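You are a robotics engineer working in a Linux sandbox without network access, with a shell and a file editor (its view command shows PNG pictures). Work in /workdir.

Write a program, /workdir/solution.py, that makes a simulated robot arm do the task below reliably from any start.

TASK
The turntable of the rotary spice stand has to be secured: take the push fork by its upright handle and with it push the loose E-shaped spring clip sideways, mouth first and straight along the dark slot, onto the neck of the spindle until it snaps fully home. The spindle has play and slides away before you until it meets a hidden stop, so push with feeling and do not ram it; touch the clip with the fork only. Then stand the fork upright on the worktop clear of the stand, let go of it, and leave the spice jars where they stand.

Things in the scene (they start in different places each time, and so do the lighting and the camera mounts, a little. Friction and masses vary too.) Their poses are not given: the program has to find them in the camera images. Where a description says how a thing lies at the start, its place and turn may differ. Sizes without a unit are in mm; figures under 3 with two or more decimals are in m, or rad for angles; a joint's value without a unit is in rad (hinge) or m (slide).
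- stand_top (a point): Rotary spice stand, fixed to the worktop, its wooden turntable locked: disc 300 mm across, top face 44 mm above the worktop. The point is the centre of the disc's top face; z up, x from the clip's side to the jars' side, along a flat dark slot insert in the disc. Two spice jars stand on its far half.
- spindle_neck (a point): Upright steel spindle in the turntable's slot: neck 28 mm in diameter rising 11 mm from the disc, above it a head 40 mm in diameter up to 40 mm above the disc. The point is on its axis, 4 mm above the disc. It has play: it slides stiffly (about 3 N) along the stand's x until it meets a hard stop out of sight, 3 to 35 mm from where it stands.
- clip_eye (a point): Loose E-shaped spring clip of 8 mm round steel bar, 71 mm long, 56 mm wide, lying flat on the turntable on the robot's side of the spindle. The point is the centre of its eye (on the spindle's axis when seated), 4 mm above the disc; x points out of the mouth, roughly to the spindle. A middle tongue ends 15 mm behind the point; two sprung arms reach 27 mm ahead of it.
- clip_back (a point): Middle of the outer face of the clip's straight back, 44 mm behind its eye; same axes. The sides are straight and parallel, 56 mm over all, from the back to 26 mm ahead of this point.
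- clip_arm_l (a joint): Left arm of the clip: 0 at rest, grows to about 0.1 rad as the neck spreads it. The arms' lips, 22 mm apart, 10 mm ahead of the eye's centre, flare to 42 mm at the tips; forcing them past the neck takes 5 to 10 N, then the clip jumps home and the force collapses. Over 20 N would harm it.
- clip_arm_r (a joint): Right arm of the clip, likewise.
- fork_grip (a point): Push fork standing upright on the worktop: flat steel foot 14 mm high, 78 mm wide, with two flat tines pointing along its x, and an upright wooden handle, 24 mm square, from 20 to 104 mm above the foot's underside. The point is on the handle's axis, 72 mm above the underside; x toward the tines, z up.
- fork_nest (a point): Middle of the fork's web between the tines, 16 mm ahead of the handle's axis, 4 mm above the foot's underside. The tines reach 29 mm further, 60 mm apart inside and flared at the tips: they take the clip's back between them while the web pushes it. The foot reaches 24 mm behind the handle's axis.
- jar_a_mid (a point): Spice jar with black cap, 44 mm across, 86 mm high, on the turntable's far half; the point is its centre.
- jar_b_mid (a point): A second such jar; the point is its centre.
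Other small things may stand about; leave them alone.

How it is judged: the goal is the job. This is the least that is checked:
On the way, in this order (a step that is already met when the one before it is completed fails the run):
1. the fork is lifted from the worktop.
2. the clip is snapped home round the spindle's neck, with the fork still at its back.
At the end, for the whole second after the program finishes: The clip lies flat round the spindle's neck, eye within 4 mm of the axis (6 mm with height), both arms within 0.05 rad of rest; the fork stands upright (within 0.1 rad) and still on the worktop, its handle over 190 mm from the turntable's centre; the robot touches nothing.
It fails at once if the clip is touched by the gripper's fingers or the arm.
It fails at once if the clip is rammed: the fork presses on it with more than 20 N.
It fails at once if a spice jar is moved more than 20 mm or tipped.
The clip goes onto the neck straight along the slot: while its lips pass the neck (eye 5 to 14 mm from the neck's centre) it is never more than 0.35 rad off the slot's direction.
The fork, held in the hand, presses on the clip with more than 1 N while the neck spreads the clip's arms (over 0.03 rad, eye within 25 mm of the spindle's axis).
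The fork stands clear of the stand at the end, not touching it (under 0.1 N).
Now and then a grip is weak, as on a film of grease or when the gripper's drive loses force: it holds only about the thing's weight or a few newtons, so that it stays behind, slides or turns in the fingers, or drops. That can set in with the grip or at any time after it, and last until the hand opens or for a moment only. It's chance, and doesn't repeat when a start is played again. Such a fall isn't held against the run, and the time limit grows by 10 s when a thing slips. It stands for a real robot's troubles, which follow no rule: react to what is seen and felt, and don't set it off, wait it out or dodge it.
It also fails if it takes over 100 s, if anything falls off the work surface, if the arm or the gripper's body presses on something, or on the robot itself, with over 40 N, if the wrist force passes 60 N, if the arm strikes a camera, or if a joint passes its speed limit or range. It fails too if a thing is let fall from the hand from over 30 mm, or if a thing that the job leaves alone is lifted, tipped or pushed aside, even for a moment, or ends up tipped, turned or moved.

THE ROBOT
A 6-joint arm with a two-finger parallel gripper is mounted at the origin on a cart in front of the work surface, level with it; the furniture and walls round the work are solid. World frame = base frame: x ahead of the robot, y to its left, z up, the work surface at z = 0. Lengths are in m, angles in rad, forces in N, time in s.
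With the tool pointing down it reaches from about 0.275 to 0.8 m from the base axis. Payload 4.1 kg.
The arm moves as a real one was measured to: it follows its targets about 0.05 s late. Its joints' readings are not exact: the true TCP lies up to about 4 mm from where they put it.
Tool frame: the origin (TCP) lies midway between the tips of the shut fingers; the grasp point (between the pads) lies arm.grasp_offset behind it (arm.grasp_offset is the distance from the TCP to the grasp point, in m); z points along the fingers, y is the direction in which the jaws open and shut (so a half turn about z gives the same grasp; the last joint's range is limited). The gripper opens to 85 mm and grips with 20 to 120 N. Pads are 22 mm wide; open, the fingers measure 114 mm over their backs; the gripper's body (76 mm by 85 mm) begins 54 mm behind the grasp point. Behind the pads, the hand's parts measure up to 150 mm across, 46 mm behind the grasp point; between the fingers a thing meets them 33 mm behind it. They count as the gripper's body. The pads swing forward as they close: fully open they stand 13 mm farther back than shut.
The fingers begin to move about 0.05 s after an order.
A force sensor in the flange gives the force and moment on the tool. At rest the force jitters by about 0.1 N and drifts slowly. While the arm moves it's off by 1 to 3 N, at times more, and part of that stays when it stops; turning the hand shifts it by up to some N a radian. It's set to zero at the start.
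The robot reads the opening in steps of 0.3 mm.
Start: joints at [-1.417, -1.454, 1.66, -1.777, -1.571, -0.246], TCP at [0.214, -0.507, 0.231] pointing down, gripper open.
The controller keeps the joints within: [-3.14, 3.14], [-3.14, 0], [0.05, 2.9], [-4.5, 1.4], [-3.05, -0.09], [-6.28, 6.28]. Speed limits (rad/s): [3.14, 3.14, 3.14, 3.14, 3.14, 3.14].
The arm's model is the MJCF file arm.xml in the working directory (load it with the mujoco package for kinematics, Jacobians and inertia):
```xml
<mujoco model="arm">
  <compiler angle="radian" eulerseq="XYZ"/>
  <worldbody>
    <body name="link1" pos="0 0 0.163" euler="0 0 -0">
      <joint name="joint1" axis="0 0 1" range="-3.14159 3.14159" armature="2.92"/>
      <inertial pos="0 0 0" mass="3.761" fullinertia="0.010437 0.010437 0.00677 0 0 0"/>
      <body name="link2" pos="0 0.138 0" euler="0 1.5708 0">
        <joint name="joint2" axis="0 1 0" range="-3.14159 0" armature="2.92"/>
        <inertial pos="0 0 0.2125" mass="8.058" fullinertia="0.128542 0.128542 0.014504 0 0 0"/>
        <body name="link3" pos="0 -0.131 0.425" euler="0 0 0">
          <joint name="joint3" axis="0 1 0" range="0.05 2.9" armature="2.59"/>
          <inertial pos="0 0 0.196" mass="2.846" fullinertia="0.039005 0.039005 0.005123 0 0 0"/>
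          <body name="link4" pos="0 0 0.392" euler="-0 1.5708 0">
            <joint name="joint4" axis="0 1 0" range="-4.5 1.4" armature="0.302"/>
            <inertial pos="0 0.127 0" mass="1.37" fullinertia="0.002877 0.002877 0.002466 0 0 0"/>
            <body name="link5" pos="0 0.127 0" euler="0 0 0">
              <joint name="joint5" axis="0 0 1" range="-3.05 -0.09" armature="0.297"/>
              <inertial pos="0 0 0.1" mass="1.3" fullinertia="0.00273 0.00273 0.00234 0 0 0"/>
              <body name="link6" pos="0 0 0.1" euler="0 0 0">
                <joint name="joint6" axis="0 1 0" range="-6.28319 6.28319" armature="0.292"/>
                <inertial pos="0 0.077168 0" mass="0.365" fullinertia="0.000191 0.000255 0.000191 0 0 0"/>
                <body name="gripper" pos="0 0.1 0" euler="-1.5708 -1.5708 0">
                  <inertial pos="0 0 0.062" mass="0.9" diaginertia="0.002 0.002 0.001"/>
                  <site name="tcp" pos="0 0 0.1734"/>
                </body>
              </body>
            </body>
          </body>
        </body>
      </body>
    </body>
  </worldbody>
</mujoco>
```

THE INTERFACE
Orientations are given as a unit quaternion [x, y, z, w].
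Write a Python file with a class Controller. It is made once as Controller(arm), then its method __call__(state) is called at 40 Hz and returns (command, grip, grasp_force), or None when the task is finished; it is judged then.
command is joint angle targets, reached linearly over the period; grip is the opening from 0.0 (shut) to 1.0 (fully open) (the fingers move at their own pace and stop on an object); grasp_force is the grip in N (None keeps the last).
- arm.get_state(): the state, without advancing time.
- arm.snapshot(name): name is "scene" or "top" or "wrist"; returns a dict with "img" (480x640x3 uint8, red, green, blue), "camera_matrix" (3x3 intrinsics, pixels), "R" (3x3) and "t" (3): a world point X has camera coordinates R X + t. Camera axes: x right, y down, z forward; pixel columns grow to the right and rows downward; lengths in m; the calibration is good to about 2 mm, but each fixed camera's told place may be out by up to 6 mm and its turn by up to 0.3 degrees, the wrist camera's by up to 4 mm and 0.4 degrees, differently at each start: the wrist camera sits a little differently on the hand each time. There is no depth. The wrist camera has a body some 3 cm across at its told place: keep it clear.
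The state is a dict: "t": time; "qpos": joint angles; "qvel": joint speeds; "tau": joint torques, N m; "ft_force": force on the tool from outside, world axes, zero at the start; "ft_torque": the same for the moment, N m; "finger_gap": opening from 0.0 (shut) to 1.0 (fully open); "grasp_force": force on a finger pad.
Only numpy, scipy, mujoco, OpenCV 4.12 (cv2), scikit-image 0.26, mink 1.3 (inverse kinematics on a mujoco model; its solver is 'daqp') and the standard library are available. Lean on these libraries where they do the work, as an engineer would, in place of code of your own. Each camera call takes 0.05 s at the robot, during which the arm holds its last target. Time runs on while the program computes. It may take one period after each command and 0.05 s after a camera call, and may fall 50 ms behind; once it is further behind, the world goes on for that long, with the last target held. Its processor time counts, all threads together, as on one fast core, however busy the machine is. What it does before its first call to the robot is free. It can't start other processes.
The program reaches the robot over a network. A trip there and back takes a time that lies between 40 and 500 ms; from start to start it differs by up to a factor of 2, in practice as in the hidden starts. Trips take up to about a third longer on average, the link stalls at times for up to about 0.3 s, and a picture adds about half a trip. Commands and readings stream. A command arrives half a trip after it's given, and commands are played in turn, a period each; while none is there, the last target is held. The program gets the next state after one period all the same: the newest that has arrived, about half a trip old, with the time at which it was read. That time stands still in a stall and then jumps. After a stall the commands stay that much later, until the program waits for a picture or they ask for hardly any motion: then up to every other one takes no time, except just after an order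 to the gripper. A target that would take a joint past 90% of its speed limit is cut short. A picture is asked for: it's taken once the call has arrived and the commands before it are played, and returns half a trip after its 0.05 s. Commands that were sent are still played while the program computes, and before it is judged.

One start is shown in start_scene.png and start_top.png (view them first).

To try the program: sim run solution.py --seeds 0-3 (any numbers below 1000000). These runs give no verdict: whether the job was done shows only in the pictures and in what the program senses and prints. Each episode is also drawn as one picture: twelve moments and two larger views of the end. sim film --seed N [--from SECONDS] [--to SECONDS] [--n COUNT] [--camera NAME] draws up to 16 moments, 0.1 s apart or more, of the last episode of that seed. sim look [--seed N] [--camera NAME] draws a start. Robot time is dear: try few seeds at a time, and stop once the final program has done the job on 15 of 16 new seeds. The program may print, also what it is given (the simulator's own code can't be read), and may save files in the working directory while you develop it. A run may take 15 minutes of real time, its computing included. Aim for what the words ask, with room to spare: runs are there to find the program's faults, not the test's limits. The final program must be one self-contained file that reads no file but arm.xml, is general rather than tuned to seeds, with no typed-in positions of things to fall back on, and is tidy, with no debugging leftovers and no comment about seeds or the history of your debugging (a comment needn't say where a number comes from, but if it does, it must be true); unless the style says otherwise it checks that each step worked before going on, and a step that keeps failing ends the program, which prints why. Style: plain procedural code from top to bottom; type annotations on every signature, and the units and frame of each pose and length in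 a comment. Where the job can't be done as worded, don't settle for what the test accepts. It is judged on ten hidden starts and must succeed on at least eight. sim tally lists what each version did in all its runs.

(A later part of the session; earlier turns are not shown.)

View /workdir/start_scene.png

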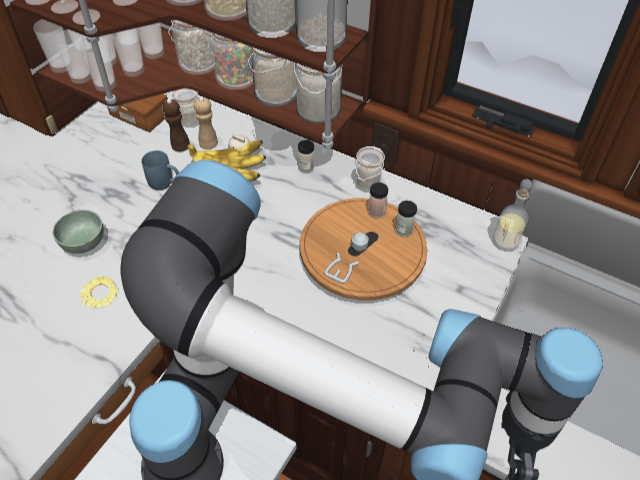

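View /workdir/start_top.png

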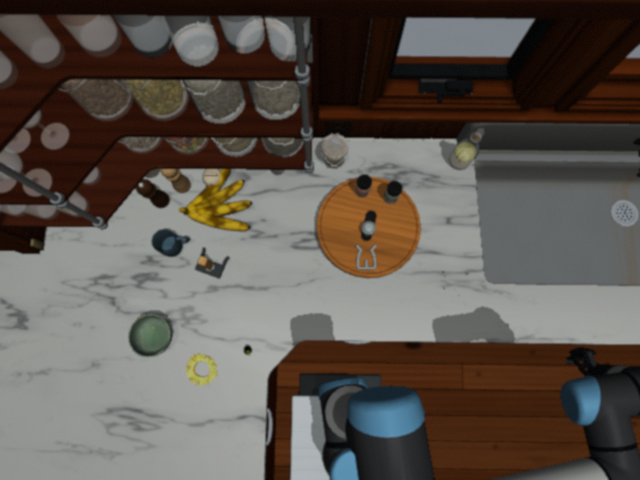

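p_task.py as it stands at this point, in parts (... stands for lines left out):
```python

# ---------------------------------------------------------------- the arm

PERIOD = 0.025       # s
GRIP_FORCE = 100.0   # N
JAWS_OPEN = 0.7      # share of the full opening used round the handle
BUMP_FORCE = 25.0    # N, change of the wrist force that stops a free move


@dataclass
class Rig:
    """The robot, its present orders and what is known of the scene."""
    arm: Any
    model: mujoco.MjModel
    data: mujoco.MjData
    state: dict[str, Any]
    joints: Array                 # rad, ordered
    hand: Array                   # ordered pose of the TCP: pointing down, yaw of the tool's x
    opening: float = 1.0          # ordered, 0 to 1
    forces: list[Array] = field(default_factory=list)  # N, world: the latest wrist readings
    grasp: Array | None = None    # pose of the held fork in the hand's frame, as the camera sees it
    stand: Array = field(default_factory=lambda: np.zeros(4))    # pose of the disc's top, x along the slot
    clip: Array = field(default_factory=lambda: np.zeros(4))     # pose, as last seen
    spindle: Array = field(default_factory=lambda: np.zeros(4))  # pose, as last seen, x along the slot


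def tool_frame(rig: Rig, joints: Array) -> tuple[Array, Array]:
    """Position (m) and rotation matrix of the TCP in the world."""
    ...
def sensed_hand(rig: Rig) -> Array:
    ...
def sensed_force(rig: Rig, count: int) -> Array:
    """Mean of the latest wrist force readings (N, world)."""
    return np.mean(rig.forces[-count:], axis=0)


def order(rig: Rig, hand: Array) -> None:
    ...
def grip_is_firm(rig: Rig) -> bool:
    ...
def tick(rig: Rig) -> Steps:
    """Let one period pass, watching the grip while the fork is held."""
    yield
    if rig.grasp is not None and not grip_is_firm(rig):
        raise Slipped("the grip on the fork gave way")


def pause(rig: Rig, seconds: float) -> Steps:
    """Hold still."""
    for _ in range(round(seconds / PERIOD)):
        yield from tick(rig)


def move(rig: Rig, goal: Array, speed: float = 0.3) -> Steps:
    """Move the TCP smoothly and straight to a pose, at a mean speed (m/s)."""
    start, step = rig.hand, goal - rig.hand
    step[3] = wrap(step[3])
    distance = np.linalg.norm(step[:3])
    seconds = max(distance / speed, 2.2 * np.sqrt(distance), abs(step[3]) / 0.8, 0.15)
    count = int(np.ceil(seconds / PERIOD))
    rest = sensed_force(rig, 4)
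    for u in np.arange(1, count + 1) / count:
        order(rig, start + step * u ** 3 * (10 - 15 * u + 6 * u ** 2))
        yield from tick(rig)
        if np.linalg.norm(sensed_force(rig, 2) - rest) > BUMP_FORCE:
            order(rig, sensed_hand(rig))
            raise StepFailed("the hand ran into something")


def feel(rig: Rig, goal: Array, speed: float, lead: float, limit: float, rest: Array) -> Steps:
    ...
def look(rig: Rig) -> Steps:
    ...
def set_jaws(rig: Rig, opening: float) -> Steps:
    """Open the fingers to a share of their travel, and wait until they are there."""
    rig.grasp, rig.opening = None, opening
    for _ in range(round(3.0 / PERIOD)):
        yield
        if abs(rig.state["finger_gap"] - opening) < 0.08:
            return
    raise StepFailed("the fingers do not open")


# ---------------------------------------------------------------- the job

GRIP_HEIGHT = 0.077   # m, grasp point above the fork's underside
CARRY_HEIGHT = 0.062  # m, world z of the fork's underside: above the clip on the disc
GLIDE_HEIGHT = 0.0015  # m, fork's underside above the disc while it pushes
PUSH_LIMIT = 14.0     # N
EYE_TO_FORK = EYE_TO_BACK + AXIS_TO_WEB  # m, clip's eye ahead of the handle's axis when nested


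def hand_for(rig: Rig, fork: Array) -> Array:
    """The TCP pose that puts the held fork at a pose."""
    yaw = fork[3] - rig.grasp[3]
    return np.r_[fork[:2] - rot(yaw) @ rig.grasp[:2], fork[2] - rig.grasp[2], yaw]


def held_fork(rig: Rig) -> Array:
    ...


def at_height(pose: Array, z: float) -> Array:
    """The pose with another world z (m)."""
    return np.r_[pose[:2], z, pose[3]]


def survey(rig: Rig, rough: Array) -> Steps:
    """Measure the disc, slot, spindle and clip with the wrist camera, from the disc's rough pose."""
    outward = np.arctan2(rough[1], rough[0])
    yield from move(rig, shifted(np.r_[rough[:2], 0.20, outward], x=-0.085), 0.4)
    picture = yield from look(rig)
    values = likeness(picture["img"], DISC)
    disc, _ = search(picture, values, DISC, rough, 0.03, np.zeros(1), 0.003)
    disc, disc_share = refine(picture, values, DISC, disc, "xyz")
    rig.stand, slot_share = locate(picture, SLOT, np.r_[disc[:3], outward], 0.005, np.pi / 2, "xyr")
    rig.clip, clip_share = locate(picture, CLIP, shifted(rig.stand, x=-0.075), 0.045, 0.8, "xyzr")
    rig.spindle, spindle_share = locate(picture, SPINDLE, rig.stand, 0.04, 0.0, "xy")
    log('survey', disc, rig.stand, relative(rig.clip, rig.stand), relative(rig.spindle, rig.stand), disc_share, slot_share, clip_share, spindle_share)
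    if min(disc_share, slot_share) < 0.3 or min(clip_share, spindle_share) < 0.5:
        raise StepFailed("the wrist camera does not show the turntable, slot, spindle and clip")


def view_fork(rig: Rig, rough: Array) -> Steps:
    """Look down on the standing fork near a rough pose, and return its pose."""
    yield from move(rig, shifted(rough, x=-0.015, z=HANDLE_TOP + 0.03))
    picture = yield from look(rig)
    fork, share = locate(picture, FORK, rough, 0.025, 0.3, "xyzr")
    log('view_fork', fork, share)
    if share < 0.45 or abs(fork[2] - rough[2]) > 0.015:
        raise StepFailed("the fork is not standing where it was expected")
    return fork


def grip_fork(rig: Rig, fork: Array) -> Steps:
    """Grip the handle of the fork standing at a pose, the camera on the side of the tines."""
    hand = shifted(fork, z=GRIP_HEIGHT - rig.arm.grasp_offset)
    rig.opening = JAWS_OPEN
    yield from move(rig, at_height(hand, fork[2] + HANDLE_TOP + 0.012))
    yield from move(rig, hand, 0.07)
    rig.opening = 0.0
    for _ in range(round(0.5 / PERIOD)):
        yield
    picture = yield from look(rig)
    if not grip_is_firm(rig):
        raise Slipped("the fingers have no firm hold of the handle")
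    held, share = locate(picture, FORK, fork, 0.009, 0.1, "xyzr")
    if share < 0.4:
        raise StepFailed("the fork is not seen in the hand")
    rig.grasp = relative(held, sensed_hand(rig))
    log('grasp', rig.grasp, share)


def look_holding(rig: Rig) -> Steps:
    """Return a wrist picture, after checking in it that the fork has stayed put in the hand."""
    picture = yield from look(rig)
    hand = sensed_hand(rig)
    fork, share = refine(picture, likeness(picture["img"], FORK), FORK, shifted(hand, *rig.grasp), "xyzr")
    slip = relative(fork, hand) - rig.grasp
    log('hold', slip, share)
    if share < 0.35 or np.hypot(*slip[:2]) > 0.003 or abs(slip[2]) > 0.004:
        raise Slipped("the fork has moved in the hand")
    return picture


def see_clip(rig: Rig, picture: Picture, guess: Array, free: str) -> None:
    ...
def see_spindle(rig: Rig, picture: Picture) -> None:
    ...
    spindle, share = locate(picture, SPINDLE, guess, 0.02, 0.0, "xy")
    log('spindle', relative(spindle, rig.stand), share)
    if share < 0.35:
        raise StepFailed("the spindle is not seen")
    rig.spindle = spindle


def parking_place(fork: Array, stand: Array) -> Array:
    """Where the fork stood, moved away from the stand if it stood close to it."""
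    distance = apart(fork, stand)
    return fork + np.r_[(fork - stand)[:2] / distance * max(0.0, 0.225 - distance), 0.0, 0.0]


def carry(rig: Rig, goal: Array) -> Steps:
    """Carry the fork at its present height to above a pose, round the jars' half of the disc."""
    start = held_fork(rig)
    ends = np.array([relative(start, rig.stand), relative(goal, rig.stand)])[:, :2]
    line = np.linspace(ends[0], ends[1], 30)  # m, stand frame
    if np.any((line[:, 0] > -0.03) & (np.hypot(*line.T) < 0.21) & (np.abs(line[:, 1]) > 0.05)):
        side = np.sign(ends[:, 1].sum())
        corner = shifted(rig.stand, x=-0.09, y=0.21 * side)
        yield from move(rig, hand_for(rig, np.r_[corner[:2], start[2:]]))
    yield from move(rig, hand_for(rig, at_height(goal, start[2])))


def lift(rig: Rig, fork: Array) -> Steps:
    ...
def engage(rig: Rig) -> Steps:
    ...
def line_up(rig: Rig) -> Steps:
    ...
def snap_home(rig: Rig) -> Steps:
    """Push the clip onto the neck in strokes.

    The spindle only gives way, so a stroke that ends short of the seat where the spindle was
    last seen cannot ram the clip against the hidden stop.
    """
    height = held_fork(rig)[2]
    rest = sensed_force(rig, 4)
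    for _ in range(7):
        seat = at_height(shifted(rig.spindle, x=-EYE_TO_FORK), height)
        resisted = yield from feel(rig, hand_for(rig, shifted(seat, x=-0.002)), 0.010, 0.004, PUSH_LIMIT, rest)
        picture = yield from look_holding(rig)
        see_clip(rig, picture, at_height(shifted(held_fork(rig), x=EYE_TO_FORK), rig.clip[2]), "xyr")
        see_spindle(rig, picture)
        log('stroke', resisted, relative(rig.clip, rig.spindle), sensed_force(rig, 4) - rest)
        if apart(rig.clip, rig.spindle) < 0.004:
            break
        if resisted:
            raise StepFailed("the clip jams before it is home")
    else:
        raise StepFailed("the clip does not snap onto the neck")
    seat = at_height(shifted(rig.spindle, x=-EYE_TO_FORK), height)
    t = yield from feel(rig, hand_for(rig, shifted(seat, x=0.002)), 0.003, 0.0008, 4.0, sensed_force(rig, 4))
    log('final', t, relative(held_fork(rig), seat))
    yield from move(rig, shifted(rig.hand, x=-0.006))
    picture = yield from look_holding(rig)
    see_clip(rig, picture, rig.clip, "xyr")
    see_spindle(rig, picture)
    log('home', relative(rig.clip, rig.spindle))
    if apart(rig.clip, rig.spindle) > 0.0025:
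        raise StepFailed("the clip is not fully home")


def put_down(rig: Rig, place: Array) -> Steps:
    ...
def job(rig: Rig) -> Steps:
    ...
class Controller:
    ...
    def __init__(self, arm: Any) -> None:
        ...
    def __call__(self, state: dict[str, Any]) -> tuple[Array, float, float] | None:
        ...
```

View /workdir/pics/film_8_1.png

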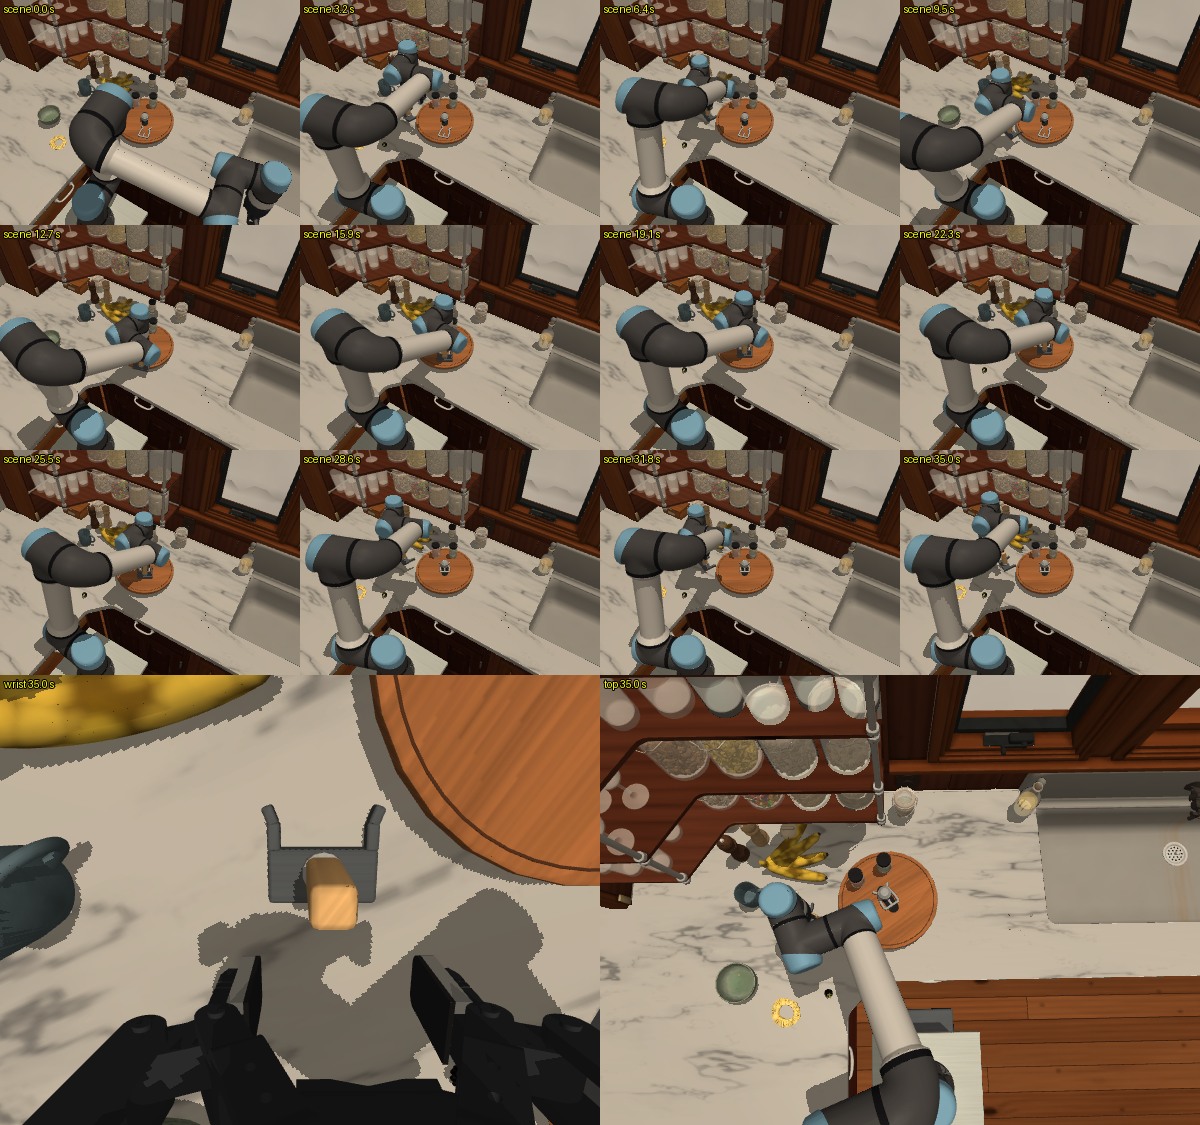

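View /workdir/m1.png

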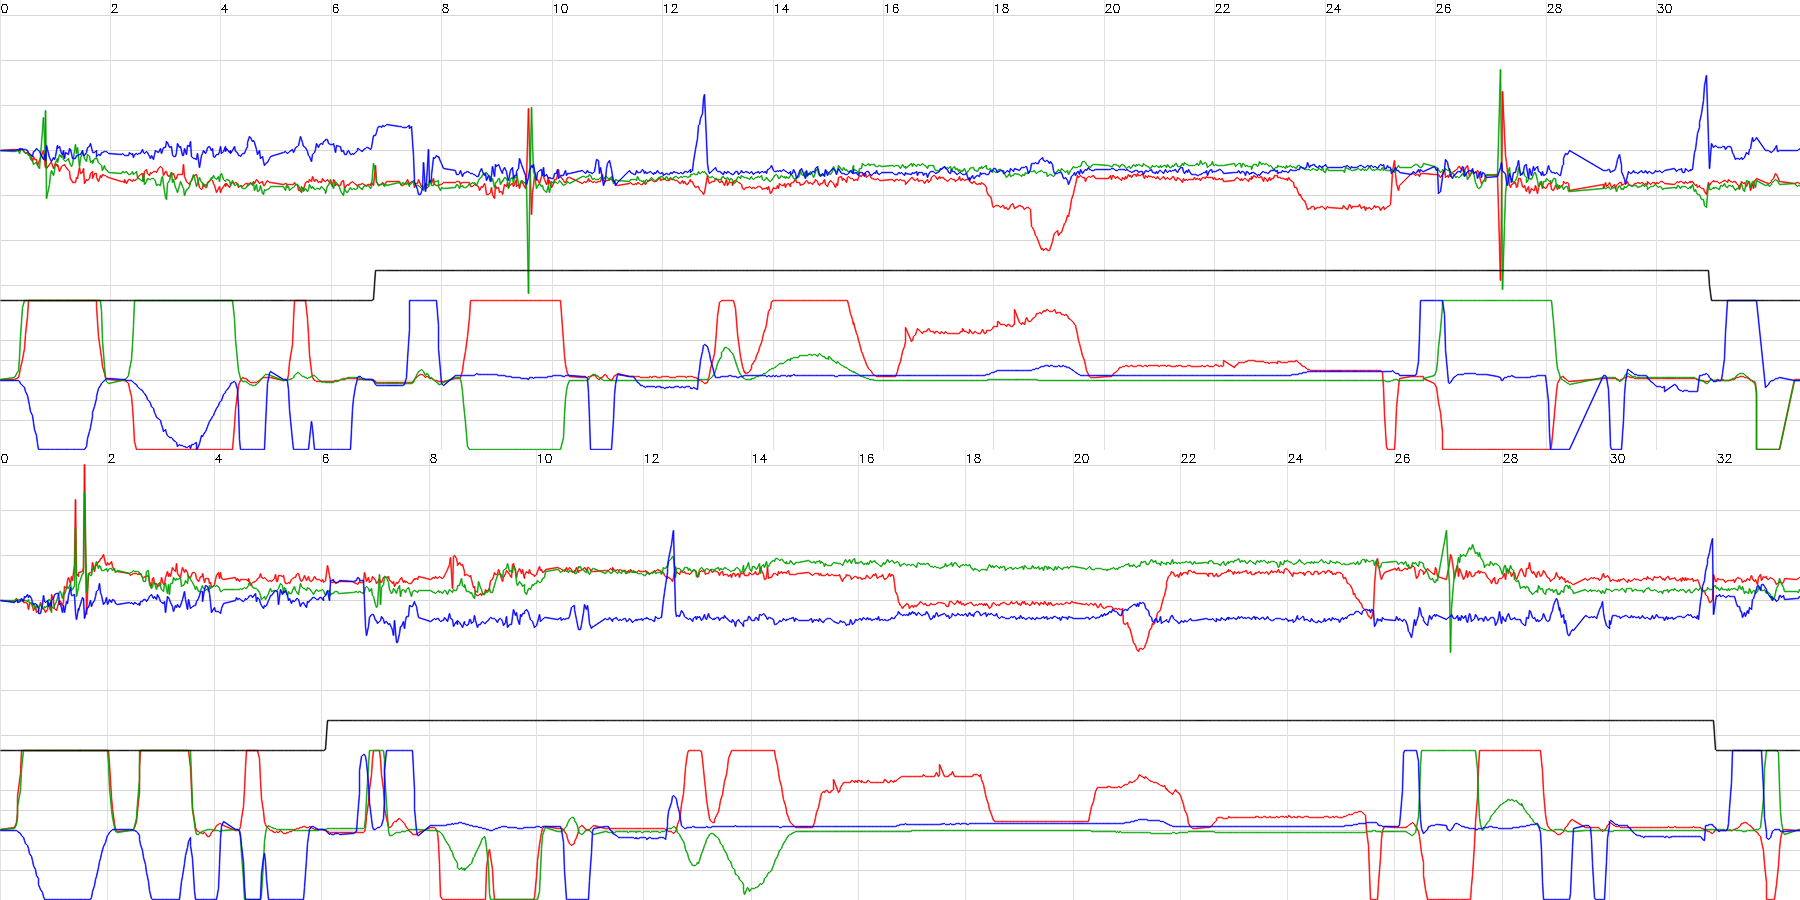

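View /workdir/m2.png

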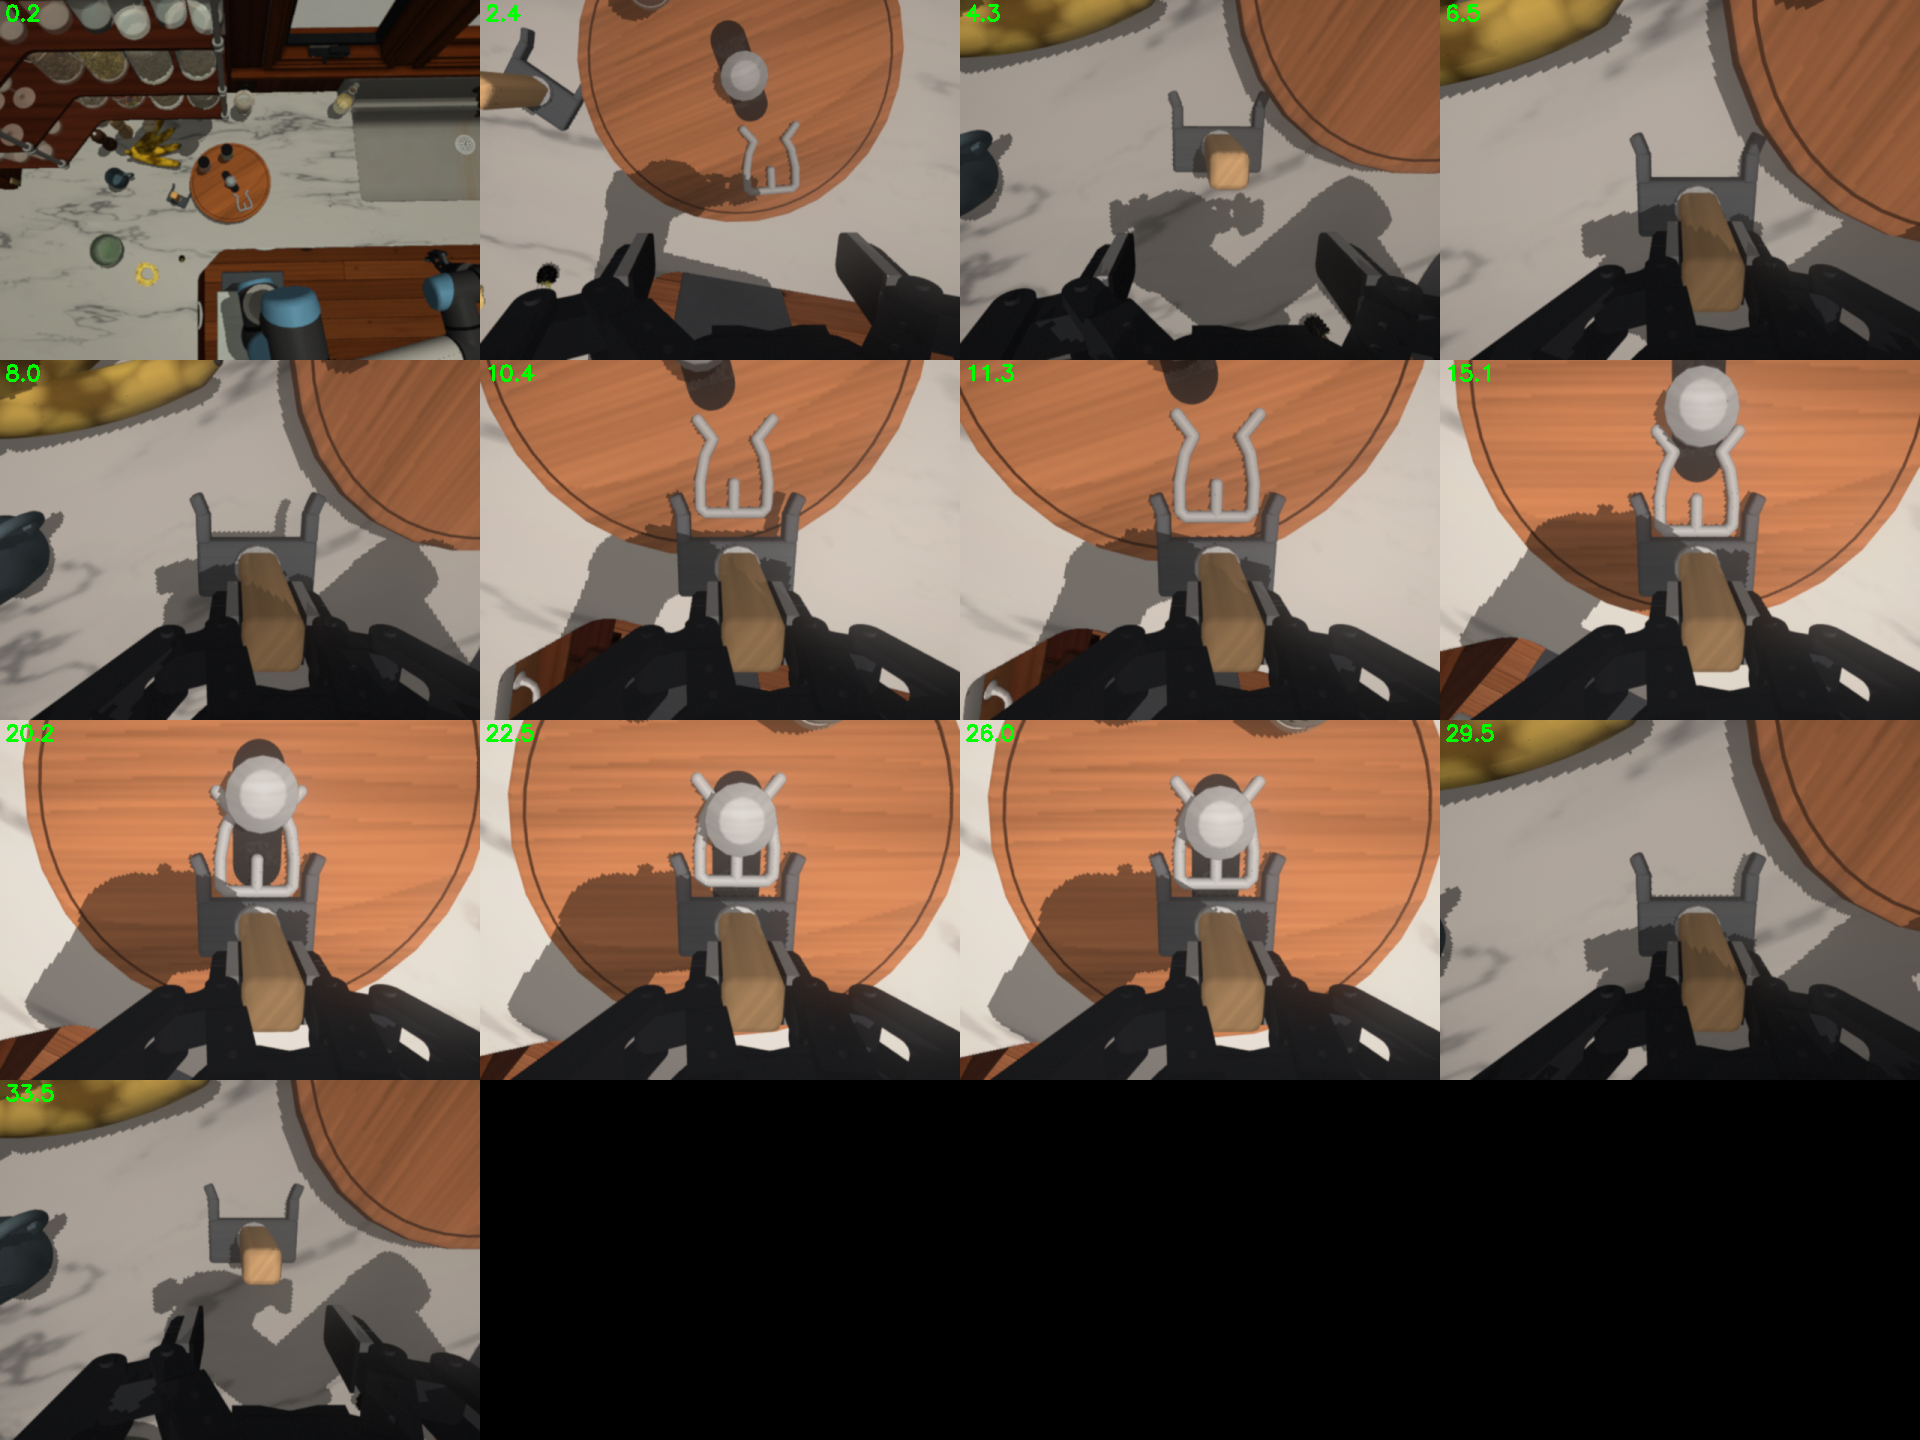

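```bash
cd /workdir; python - <<'E'
import re
s=open('p_task.py').read()
def sub(a,b):
    global s
    assert s.count(a)==1,a
    s=s.replace(a,b)
sub('JAWS_OPEN = 0.7 ','JAWS_OPEN = 0.55')
sub('BUMP_FORCE = 25.0    # N, change','BUMP_FORCE = 18.0    # N, lasting change')
sub('''    grasp: Array | None = None    # pose of the held fork in the hand's frame, as the camera sees it
''','''    holding: bool = False         # the fork is supposed to be firm in the hand
    secured: bool = False         # the clip was pushed home and seen there
    grasp: Array = field(default_factory=lambda: np.zeros(4))    # pose of the fork in the hand's frame
''')
sub('''    """Mean of the latest wrist force readings (N, world)."""
    return np.mean(''','''    """Median of the latest wrist force readings (N, world)."""
    return np.median(''')
sub('rig.grasp is not None and','rig.holding and')
sub('rig.grasp, rig.opening = None, opening','rig.holding, rig.opening = False, opening')
sub('''rest = sensed_force(rig, 4)
    for u''','''rest = sensed_force(rig, 9)
    for u''')
sub('sensed_force(rig, 2) - rest) > BUMP','sensed_force(rig, 9) - rest) > BUMP')
sub('speed: float = 0.3','speed: float = 0.25')
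a=s.index('def feel(');b=s.index('def look(')
s=s[:a]+'''def settle(rig: Rig) -> Steps:
    """Wait until the readings have caught up with the orders."""
    for _ in range(round(1.5 / PERIOD)):
        if np.linalg.norm((sensed_hand(rig) - rig.hand)[:3]) < 0.001:
            break
        yield from tick(rig)
    yield from pause(rig, 0.25)


def feel(rig: Rig, goal: Array, speed: float, lead: float, limit: float, rest: Array) -> Steps:
    """Creep from rest toward a TCP pose at a speed (m/s); returns whether something resisted.

    Resistance is a force that differs by limit (N) from the unloaded reading, rest (N, world).
    Orders run at most lead (m) ahead of the readings, which bounds the overshoot on a slow link.
    """
    start, step = rig.hand, goal - rig.hand
    step[3] = wrap(step[3])
    length = max(float(np.linalg.norm(step[:3])), 1e-6)  # m
    origin = sensed_hand(rig)
    ordered, waited = 0.0, 0.0  # m along the way; s since the orders last advanced
    while waited < 2.0:
        reached = float((sensed_hand(rig) - origin)[:3] @ step[:3]) / length
        if np.linalg.norm(sensed_force(rig, 2) - rest) > limit:
            order(rig, start + step * np.clip(reached, 0.0, ordered) / length)
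            return True
        if ordered == length and reached > length - lead / 2:
            return False
        ahead = min(ordered + speed * PERIOD, reached + lead, length)
        waited = 0.0 if ahead > ordered else waited + PERIOD
        ordered = max(ordered, ahead)
        order(rig, start + step * ordered / length)
        yield from tick(rig)
    return True


def touch(rig: Rig, goal: Array, limit: float) -> Steps:
    """Creep toward a TCP pose until a light contact of limit (N); returns whether there was one."""
    yield from settle(rig)
    return (yield from feel(rig, goal, 0.004, 0.001, limit, sensed_force(rig, 5)))


'''+s[b:]
a=s.index('def survey(');b=s.index('def view_fork(')
s=s[:a]+'''def view_stand(rig: Rig) -> Steps:
    """Return a wrist picture of the turntable from above."""
    outward = np.arctan2(rig.stand[1], rig.stand[0])
    yield from move(rig, shifted(np.r_[rig.stand[:2], TRAVEL_HEIGHT, outward], x=-0.085), 0.3)
    return (yield from look(rig))


def see_stand(rig: Rig, picture: Picture) -> None:
    """Measure the disc and its slot, whose x points away from the robot, near their rough pose."""
    values = likeness(picture["img"], DISC)
    disc, _ = search(picture, values, DISC, rig.stand, 0.03, np.zeros(1), 0.003)
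    disc, disc_share = refine(picture, values, DISC, disc, "xyz")
    disc[3] = np.arctan2(disc[1], disc[0])
    rig.stand, slot_share = locate(picture, SLOT, disc, 0.005, np.pi / 2, "xyr")
    log('stand', disc, rig.stand, disc_share, slot_share)
    if min(disc_share, slot_share) < 0.3:
        raise StepFailed("the wrist camera does not show the turntable and its slot")


def see_parts(rig: Rig, picture: Picture) -> None:
    """Find the clip and the spindle anywhere along the slot."""
    rig.clip, clip_share = locate(picture, CLIP, shifted(rig.stand, x=-0.04), 0.075, 0.8, "xyzr")
    rig.spindle, spindle_share = locate(picture, SPINDLE, rig.stand, 0.04, 0.0, "xy")
    log('parts', relative(rig.clip, rig.stand), relative(rig.spindle, rig.stand), clip_share, spindle_share)
    if min(clip_share, spindle_share) < 0.4:
        raise StepFailed("the wrist camera does not show the clip and the spindle")


'''+s[b:]
sub('''    yield from move(rig, shifted(rough, x=-0.015, z=HANDLE_TOP + 0.03))
''','''    above = shifted(rough, x=-0.015, z=HANDLE_TOP + 0.03)
    if apart(above, rig.hand) > 0.03:
        yield from move(rig, at_height(above, TRAVEL_HEIGHT))
    yield from move(rig, above)
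''')
sub('''    rig.opening = 0.0
    for _ in range(round(0.5 / PERIOD)):
        yield
''','''    rig.opening, rig.grasp = 0.0, relative(fork, hand)
    yield from pause(rig, 0.6)
''')
sub('''    rig.grasp = relative(held, sensed_hand(rig))
''','''    rig.holding, rig.grasp = True, relative(held, sensed_hand(rig))
''')
sub("np.hypot(*slip[:2]) > 0.003 or abs(slip[2]) > 0.004","np.hypot(*slip[:2]) > 0.0025 or abs(slip[2]) > 0.0035")
sub('''GLIDE_HEIGHT =''','''TRAVEL_HEIGHT = 0.20  # m, world z of the empty hand's TCP: above the jars and the handle
GLIDE_HEIGHT =''')
sub('''PUSH_LIMIT = 14.0     # N
''','''PUSH_LIMIT = 14.0     # N
HOME = 0.003          # m, greatest distance of a seated clip's eye from the spindle's axis
ATTEMPTS = 4
''')
a=s.index('def parking_place(');b=s.index('def carry(')
s=s[:a]+'''def stands_clear(fork: Array, stand: Array, margin: float) -> bool:
    """Whether the foot is off the disc and the handle 0.19 m from its centre, by a margin (m)."""
    foot = fork[:2] + FORK.points @ rot(fork[3]).T - stand[:2]  # m, world axes, from the centre
    return apart(fork, stand) > 0.19 + margin and np.hypot(*foot.T).min() > DISC_RADIUS + margin


def clear_place(fork: Array, stand: Array) -> Array:
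    """The fork's pose, moved away from the stand and toward the robot until it is clear."""
    way = (fork - stand)[:2] / apart(fork, stand) - 0.7 * fork[:2] / np.hypot(*fork[:2])
    while not stands_clear(fork, stand, 0.012):
        fork = fork + np.r_[0.001 * way / np.hypot(*way), 0.0, 0.0]
    return fork


'''+s[b:]
sub('''np.r_[corner[:2], start[2:]]))''','''np.r_[corner[:2], start[2:]]), 0.2)''')
sub('''at_height(goal, start[2])))''','''at_height(goal, start[2])), 0.2)''')
sub("(line[:, 0] > -0.03) & (np.hypot(*line.T) < 0.21) & (np.abs(line[:, 1]) > 0.05)","(line[:, 0] > 0.0) & (np.hypot(*line.T) < 0.21)")
a=s.index('def lift(');b=s.index('class Controller')
s=s[:a]+'''def lift(rig: Rig) -> Steps:
    """Raise the fork to the carrying height, out from under the disc's rim first."""
    fork = held_fork(rig)
    floor = support(fork, rig.stand)
    if floor == 0.0 and not stands_clear(fork, rig.stand, 0.008):
        yield from move(rig, shifted(rig.hand, z=0.003))
        yield from move(rig, hand_for(rig, clear_place(held_fork(rig), rig.stand)), 0.05)
    yield from move(rig, hand_for(rig, at_height(held_fork(rig), fork[2] - floor + CARRY_HEIGHT)))
    yield from look_holding(rig)


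def engage(rig: Rig) -> Steps:
    """Bring the fork down to the disc behind the clip, with the clip's back between its tines."""
    gap = 0.010  # m, from the web to the clip's back
    yield from carry(rig, shifted(rig.clip, x=-EYE_TO_FORK - gap))
    picture = yield from look_holding(rig)
    see_clip(rig, picture, rig.clip, "xyzr")
    behind = shifted(rig.clip, x=-EYE_TO_FORK - gap)
    yield from move(rig, hand_for(rig, shifted(behind, z=0.012)))
    yield from move(rig, hand_for(rig, shifted(behind, z=0.004)))
    touched = yield from touch(rig, hand_for(rig, shifted(behind, z=-0.004)), 4.0)
    log('touch', touched, held_fork(rig)[2] - rig.clip[2])
    if not touched or held_fork(rig)[2] - rig.clip[2] > 0.003:
        raise StepFailed("the fork was not felt to come down flat on the disc")
    yield from move(rig, shifted(rig.hand, z=GLIDE_HEIGHT))


def watch_push(rig: Rig) -> Steps:
    """Look at the fork, the clip before it and the spindle."""
    picture = yield from look_holding(rig)
    see_clip(rig, picture, at_height(shifted(held_fork(rig), x=EYE_TO_FORK), rig.clip[2]), "xyr")
    see_spindle(rig, picture)


def nested(rig: Rig, clip: Array, x: float) -> Array:
    """The TCP pose, at its present height, that puts the web x (m) past the back of a clip pose."""
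    return at_height(hand_for(rig, shifted(clip, x=x - EYE_TO_FORK)), rig.hand[2])


def line_up(rig: Rig) -> Steps:
    """Steer the clip onto the slot's centre line, its tips just short of the neck."""
    ready = shifted(rig.spindle, x=-EYE_TO_TIPS - 0.008)
    if relative(rig.clip, ready)[0] < -0.004:
        yield from move(rig, nested(rig, rig.clip, 0.002), 0.02)
        yield from move(rig, nested(rig, ready, 0.0), 0.025)
    yield from watch_push(rig)
    offset = relative(rig.clip, rig.spindle)
    if abs(offset[1]) > 0.008 or abs(offset[3]) > 0.25:
        raise StepFailed("the clip is not lined up with the slot")


def snap_home(rig: Rig) -> Steps:
    """Push the clip onto the neck in strokes, then follow it up with a light touch.

    The spindle gives way until its hidden stop, so a stroke that ends short of the seat
    where the spindle was last seen cannot ram the clip against that stop.
    """
    rest = sensed_force(rig, 4)
    for _ in range(7):
        jammed = yield from feel(rig, nested(rig, rig.spindle, -0.002), 0.010, 0.004, PUSH_LIMIT, rest)
        yield from watch_push(rig)
        log('stroke', jammed, relative(rig.clip, rig.spindle), sensed_force(rig, 4) - rest)
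        if apart(rig.clip, rig.spindle) < 0.005:
            break
        if jammed:
            raise StepFailed("the clip jams before it is home")
    else:
        raise StepFailed("the clip does not snap onto the neck")
    yield from feel(rig, nested(rig, rig.spindle, -0.002), 0.010, 0.003, PUSH_LIMIT, rest)
    yield from touch(rig, nested(rig, rig.spindle, 0.003), 2.5)
    log('final', relative(rig.hand, nested(rig, rig.spindle, 0.0)))
    yield from move(rig, shifted(rig.hand, x=-0.006))
    yield from watch_push(rig)
    if apart(rig.clip, rig.spindle) > HOME:
        raise StepFailed("the clip is not fully home")
    rig.secured = True
    print(f"Clip home, its eye {1000 * apart(rig.clip, rig.spindle):.1f} mm from the spindle's axis.")


def let_go(rig: Rig, height: float) -> Steps:
    """Open the fingers and raise the TCP straight up to a world z (m)."""
    yield from set_jaws(rig, JAWS_OPEN)
    yield from move(rig, at_height(rig.hand, height))


def put_down(rig: Rig, place: Array) -> Steps:
    """Carry the fork to a pose on the worktop, stand it there and let go."""
    yield from move(rig, hand_for(rig, at_height(held_fork(rig), place[2] + CARRY_HEIGHT)))
    yield from carry(rig, place)
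    yield from look_holding(rig)
    yield from move(rig, hand_for(rig, shifted(place, z=0.005)), 0.07)
    if not (yield from touch(rig, hand_for(rig, shifted(place, z=-0.005)), 4.0)):
        raise Slipped("the fork was not felt to touch the worktop")
    log('put', held_fork(rig) - place)
    yield from let_go(rig, place[2] + HANDLE_TOP + 0.03)


def lower_loose_fork(rig: Rig, floor: float) -> Steps:
    """Lower the fork, wherever it hangs in the fingers, until it is on a surface at world z (m)."""
    gap = held_fork(rig)[2] - floor  # m
    if gap > 0.012:
        yield from move(rig, shifted(rig.hand, z=0.010 - gap), 0.08)
    deepest = floor + GRIP_HEIGHT - rig.arm.grasp_offset - 0.003  # m, world z of the TCP
    goal = max(hand_for(rig, at_height(held_fork(rig), floor - 0.006))[2], deepest)
    if goal < rig.hand[2]:
        yield from touch(rig, at_height(rig.hand, goal), 4.0)


def rescue_fork(rig: Rig, picture: Picture) -> Steps:
    """Stand a fork that is still between the fingers on the nearest surface that bears it."""
    hand = sensed_hand(rig)
    fits = [locate(picture, FORK, shifted(shifted(hand, *rig.grasp), z=-sunk), 0.03, 0.15, "xyzr")
            for sunk in np.arange(0.0, 0.05, 0.008)]
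    fork, share = max(fits, key=lambda fit: fit[1])
    log('rescue', fork, share, relative(fork, hand) - rig.grasp, apart(fork, rig.stand))
    if share > 0.4:
        rig.grasp = relative(fork, hand)
    fork = held_fork(rig)
    radius = apart(fork, rig.stand)
    if radius < DISC_RADIUS + 0.03 and fork[2] > rig.stand[2] - 0.012:
        inward = np.r_[(rig.stand - fork)[:2] / radius, 0.0, 0.0]
        yield from move(rig, rig.hand + inward * max(0.0, radius - DISC_RADIUS - 0.012), 0.08)
        yield from lower_loose_fork(rig, rig.stand[2])
        overhang = apart(held_fork(rig), rig.stand) - (DISC_RADIUS - 0.018)  # m
        if overhang > 0.0:
            yield from move(rig, shifted(rig.hand, z=0.001))
            yield from move(rig, rig.hand + inward * overhang, 0.03)
    else:
        if fork[2] > 0.006:
            yield from move(rig, hand_for(rig, clear_place(fork, rig.stand)), 0.08)
        yield from lower_loose_fork(rig, 0.0)


def find_lost_fork(rig: Rig, near: Array) -> Steps:
    """Search the worktop and the disc round a pose for the standing fork; returns its pose."""
    yield from move(rig, shifted(at_height(near, TRAVEL_HEIGHT + 0.04), x=-0.02))
    picture = yield from look(rig)
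    values = likeness(picture["img"], FORK)
    yaws = near[3] + np.linspace(-np.pi / 2, np.pi / 2, 31)
    fits = []
    for floor in (0.0, DISC_TOP):
        pose, _ = search(picture, values, FORK, at_height(near, floor), 0.12, yaws, 0.003)
        pose, share = refine(picture, values, FORK, pose, "xyr")
        fits.append((pose, share if support(pose, rig.stand) == floor else 0.0))
    fork, share = max(fits, key=lambda fit: fit[1])
    log('lost', fits)
    if share < 0.4:
        raise StepFailed("the fork is not standing anywhere near where it left the hand")
    return fork


def recover(rig: Rig) -> Steps:
    """After a failed step: free the hand and look at everything again. Returns the fork's pose."""
    rig.holding = False
    near = sensed_hand(rig)
    picture = yield from look(rig)
    if rig.opening == 0.0 and rig.state["finger_gap"] > 0.1:
        yield from rescue_fork(rig, picture)
        near = rig.hand
    yield from let_go(rig, TRAVEL_HEIGHT)
    fork = yield from find_lost_fork(rig, near)
    see_parts(rig, (yield from view_stand(rig)))
    rig.secured = rig.secured and apart(rig.clip, rig.spindle) < HOME
    return fork


def attempt(rig: Rig, fork: Array, place: Array) -> Steps:
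    """Do what is left of the job, with the fork standing at a pose and a pose to leave it at."""
    if not (rig.secured and stands_clear(fork, rig.stand, 0.006)):
        yield from grip_fork(rig, fork)
        yield from lift(rig)
        if not rig.secured:
            yield from engage(rig)
            yield from line_up(rig)
            yield from snap_home(rig)
        yield from put_down(rig, place)
        fork = yield from view_fork(rig, place)
        if not stands_clear(fork, rig.stand, 0.004):
            raise StepFailed("the fork stands too close to the stand")
    print(f"Done: the fork stands {1000 * apart(fork, rig.stand):.0f} mm from the turntable's centre.")


def job(rig: Rig) -> Steps:
    """The whole task."""
    picture = rig.arm.snapshot("top")
    rig.stand = spot_stand(picture)
    fork = spot_fork(picture, rig.stand)
    picture = yield from view_stand(rig)
    see_stand(rig, picture)
    see_parts(rig, picture)
    fork = yield from view_fork(rig, fork)
    place = clear_place(fork, rig.stand)
    for left in reversed(range(ATTEMPTS)):
        try:
            yield from attempt(rig, fork, place)
            return
        except StepFailed as failure:
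            print(f"At {rig.state['t']:.1f} s {failure}.")
        fork = yield from recover(rig)
        if left:
            fork = yield from view_fork(rig, fork)
    raise StepFailed(f"the job failed {ATTEMPTS} times")


'''+s[b:]
open('p_task.py','w').write(s)
E
cat p_vision.py p_task.py p_dev.py > dev.py; sim run dev.py --seeds 2-5 | grep -v ' hold '
```

```text
seed 2: ran (31.48 s, 0.15 s of it while the program computed)
  peaks (forces smoothed over 0.04 s; joint_speed as a share of its limit): {'wrist_N': 9.23, 'joint_speed': 0.39}
  printed:
    2.8 stand [ 0.6354 -0.0161  0.0444 -0.0253] [ 0.6343 -0.0158  0.0444 -0.1898] 0.65 0.47
    2.8 parts [-0.0854 -0.0113  0.0005  0.0853] [0.0089 0.0004 0.     0.    ] 1.0 1.0
    5.2 view_fork [ 0.4913  0.2603  0.001  -0.0433] 0.7794
    7.4 grasp [-0.0005 -0.0017 -0.0591 -0.008 ] 0.7794
    10.3 clip [-0.086  -0.0103 -0.0001  0.0856] 1.0 in fork [ 0.0695  0.0011 -0.018   0.0003]
    12.2 touch True 0.0003
    15.8 clip [-0.0259  0.0002 -0.0001  0.0034] 0.9803 in fork [ 0.0603 -0.0002 -0.0018  0.0034]
    15.8 spindle [ 0.0082  0.0015 -0.0001  0.    ] 0.95
    19.7 clip [ 0.0055  0.0021 -0.0001  0.0391] 0.7039 in fork [ 0.0594  0.0006 -0.0018  0.0391]
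    19.7 spindle [ 0.02    0.0013 -0.0001  0.    ] 0.8167
    19.7 stroke False [-0.0144  0.0008  0.      0.0391] [-4.3167  0.2452 -0.8378]
    21.4 clip [ 0.0206  0.0009 -0.0001  0.0031] 0.8026 in fork [ 0.0627 -0.0004 -0.0018  0.0031]
    21.4 spindle [ 0.0197  0.0013 -0.0001  0.    ] 0.7167
    21.4 stroke False [ 0.0009 -0.0004  0.      0.0031] [-0.0906  0.1582 -0.3967]
    22.7 final [ 0.0011 -0.      0.      0.    ]
    23.3 clip [ 0.0208  0.0009 -0.0001  0.003 ] 0.8158 in fork [ 0.0659 -0.0004 -0.0018  0.003 ]
    23.3 spindle [ 0.0199  0.0012 -0.0001  0.    ] 0.7167
    Clip home, its eye 1.0 mm from the spindle's axis.
    28.3 put [ 0.      0.     -0.0003  0.    ]
    30.1 view_fork [ 0.4918  0.26    0.0014 -0.0464] 0.7794
    Done: the fork stands 310 mm from the turntable's centre.
    d/r_224230615.pkl
seed 3: ran (32.36 s, 0.15 s of it while the program computed)
  peaks (forces smoothed over 0.04 s; joint_speed as a share of its limit): {'wrist_N': 9.6, 'joint_speed': 0.37}
  printed:
    2.4 stand [ 0.5807 -0.1148  0.0458 -0.1952] [ 0.5808 -0.1146  0.0458 -0.0456] 0.6417 0.69
    2.4 parts [-0.0826 -0.0093  0.0014 -0.2356] [-0.0076  0.0001  0.      0.    ] 0.9539 1.0
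    5.0 view_fork [0.5182 0.2836 0.0025 0.7042] 0.7794
    7.2 grasp [-0.0005 -0.001  -0.0589 -0.0042] 0.75
    10.6 clip [-0.0831 -0.0089  0.0003 -0.234 ] 1.0 in fork [ 0.0694  0.0003 -0.0178  0.0016]
    12.7 touch True -0.0002
    15.5 clip [-0.0419 -0.0016  0.0003  0.0054] 0.8553 in fork [ 0.0607 -0.0017 -0.0013  0.0054]
    15.5 spindle [-0.0078  0.0006  0.0003  0.    ] 0.75
    19.3 clip [-0.0096  0.      0.0003  0.0094] 0.7368 in fork [ 0.0602 -0.0006 -0.0013  0.0094]
    19.3 spindle [ 0.0093 -0.      0.0003  0.    ] 0.75
    19.3 stroke False [-0.0189  0.0001  0.      0.0094] [-2.6095 -0.1443  0.3267]
    21.5 clip [ 0.0141 -0.0003  0.0003  0.0084] 0.8158 in fork [ 0.0668 -0.0003 -0.0013  0.0084]
    21.5 spindle [ 0.0133 -0.      0.0003  0.    ] 0.6333
    21.5 stroke False [ 0.0008 -0.0003  0.      0.0084] [0.3896 0.0373 0.407 ]
    23.2 final [ 0.0009 -0.      0.      0.    ]
    23.8 clip [ 0.0144 -0.0005  0.0003  0.0055] 0.8224 in fork [ 0.0662 -0.0004 -0.0013  0.0055]
    23.8 spindle [ 0.0136 -0.0001  0.0003  0.    ] 0.6
    Clip home, its eye 0.9 mm from the spindle's axis.
    29.3 put [ 0.      0.     -0.0001  0.    ]
    30.9 view_fork [0.5184 0.284  0.0025 0.702 ] 0.7721
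    Done: the fork stands 403 mm from the turntable's centre.
    d/r_224231633.pkl
seed 4: ran (32.81 s, 0.17 s of it while the program computed)
  peaks (forces smoothed over 0.04 s; joint_speed as a share of its limit): {'wrist_N': 9.79, 'joint_speed': 0.37}
  printed:
    2.3 stand [ 0.6136 -0.1378  0.0413 -0.221 ] [ 0.6133 -0.1376  0.0413 -0.4293] 0.6167 0.72
    2.3 parts [-0.0785 -0.0092 -0.0003  0.026 ] [-0.0026  0.0002  0.      0.    ] 1.0 0.9667
    5.2 view_fork [ 0.4357  0.3157 -0.002   0.8132] 0.7794
    7.5 grasp [-0.0004 -0.001  -0.0589  0.0005] 0.7574
    10.9 clip [-0.0786 -0.0085  0.0001  0.0268] 1.0 in fork [ 0.0699  0.0007 -0.0181  0.0008]
    12.9 touch True 0.0003
    15.7 clip [-0.0372 -0.0018  0.0001  0.0026] 1.0 in fork [ 0.0604 -0.002  -0.0018  0.0026]
    15.7 spindle [-0.003   0.0005  0.0001  0.    ] 0.7167
    19.4 clip [-0.0052 -0.0003  0.0001  0.0038] 0.8882 in fork [ 0.0598 -0.0008 -0.0018  0.0038]
    19.4 spindle [ 0.0141 -0.0003  0.0001  0.    ] 0.75
    19.4 stroke False [-0.0193 -0.      0.      0.0038] [-2.6381  1.0533  0.2098]
    21.6 clip [ 0.0207 -0.0007  0.0001 -0.0028] 0.8158 in fork [ 0.0687 -0.0004 -0.0018 -0.0028]
    21.6 spindle [ 0.0198 -0.0003  0.0001  0.    ] 0.6
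    21.6 stroke False [ 0.0009 -0.0004  0.     -0.0028] [-0.0051 -0.0126  0.3396]
    23.4 final [0.0011 0.     0.     0.    ]
    24.1 clip [ 0.021  -0.0006  0.0001  0.0034] 0.8224 in fork [ 0.0661 -0.0002 -0.0018  0.0034]
    24.1 spindle [ 0.0201 -0.0004  0.0001  0.    ] 0.6
    Clip home, its eye 0.9 mm from the spindle's axis.
    29.7 put [ 0.      0.     -0.0001  0.    ]
    31.4 view_fork [ 0.4359  0.3159 -0.002   0.8127] 0.7794
    Done: the fork stands 487 mm from the turntable's centre.
    d/r_224234747.pkl
seed 5: ran (32.12 s, 0.16 s of it while the program computed)
  peaks (forces smoothed over 0.04 s; joint_speed as a share of its limit): {'wrist_N': 13.66, 'joint_speed': 0.39}
  printed:
    2.5 stand [ 0.5739 -0.0741  0.0427 -0.1284] [ 0.5731 -0.0741  0.0427 -0.1485] 0.6167 0.56
    2.5 parts [-0.0828 -0.012   0.0004  0.2946] [-0.0088  0.0006  0.      0.    ] 1.0 1.0
    4.8 view_fork [ 0.5849  0.2044 -0.0005 -0.1959] 0.7941
    7.1 grasp [-0.001  -0.0019 -0.0589 -0.0111] 0.75
    10.3 clip [-0.083  -0.0105  0.0001  0.2948] 1.0 in fork [ 0.0703  0.0015 -0.0181  0.0002]
    12.3 touch True 0.0001
    15.3 clip [-0.0433 -0.0014  0.0001  0.0008] 1.0 in fork [ 0.0605 -0.0021 -0.0016  0.0008]
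    15.3 spindle [-0.0094  0.0012  0.0001  0.    ] 0.75
    19.1 clip [-0.0115  0.0007  0.0001  0.0035] 0.8882 in fork [ 0.0599 -0.0005 -0.0016  0.0035]
    19.1 spindle [0.0077 0.0006 0.0001 0.    ] 0.7833
    19.1 stroke False [-0.0192  0.0001  0.      0.0035] [-2.4925 -0.0102 -0.5036]
    21.3 clip [0.0141 0.0004 0.0001 0.0041] 0.8158 in fork [ 0.0685 -0.0002 -0.0016  0.0041]
    21.3 spindle [0.0132 0.0006 0.0001 0.    ] 0.6833
    21.3 stroke False [ 0.001  -0.0002  0.      0.0041] [ 0.7242  0.0393 -0.0888]
    23.3 final [ 0.001 -0.     0.     0.   ]
    23.9 clip [0.0145 0.0002 0.0001 0.0008] 0.8158 in fork [ 0.0662 -0.0003 -0.0016  0.0008]
    23.9 spindle [0.0135 0.0004 0.0001 0.    ] 0.7333
    Clip home, its eye 0.9 mm from the spindle's axis.
    29.0 put [ 0.      0.     -0.0001 -0.    ]
    30.7 view_fork [ 0.5856  0.2041  0.0001 -0.2042] 0.7794
    Done: the fork stands 278 mm from the turntable's centre.
    d/r_224232775.pkl
seed 2 drawn, picture: /workdir/pics/film_12_2.png
seed 3 drawn, picture: /workdir/pics/film_12_3.png
seed 4 drawn, picture: /workdir/pics/film_12_4.png
seed 5 drawn, picture: /workdir/pics/film_12_5.png
4 run
```

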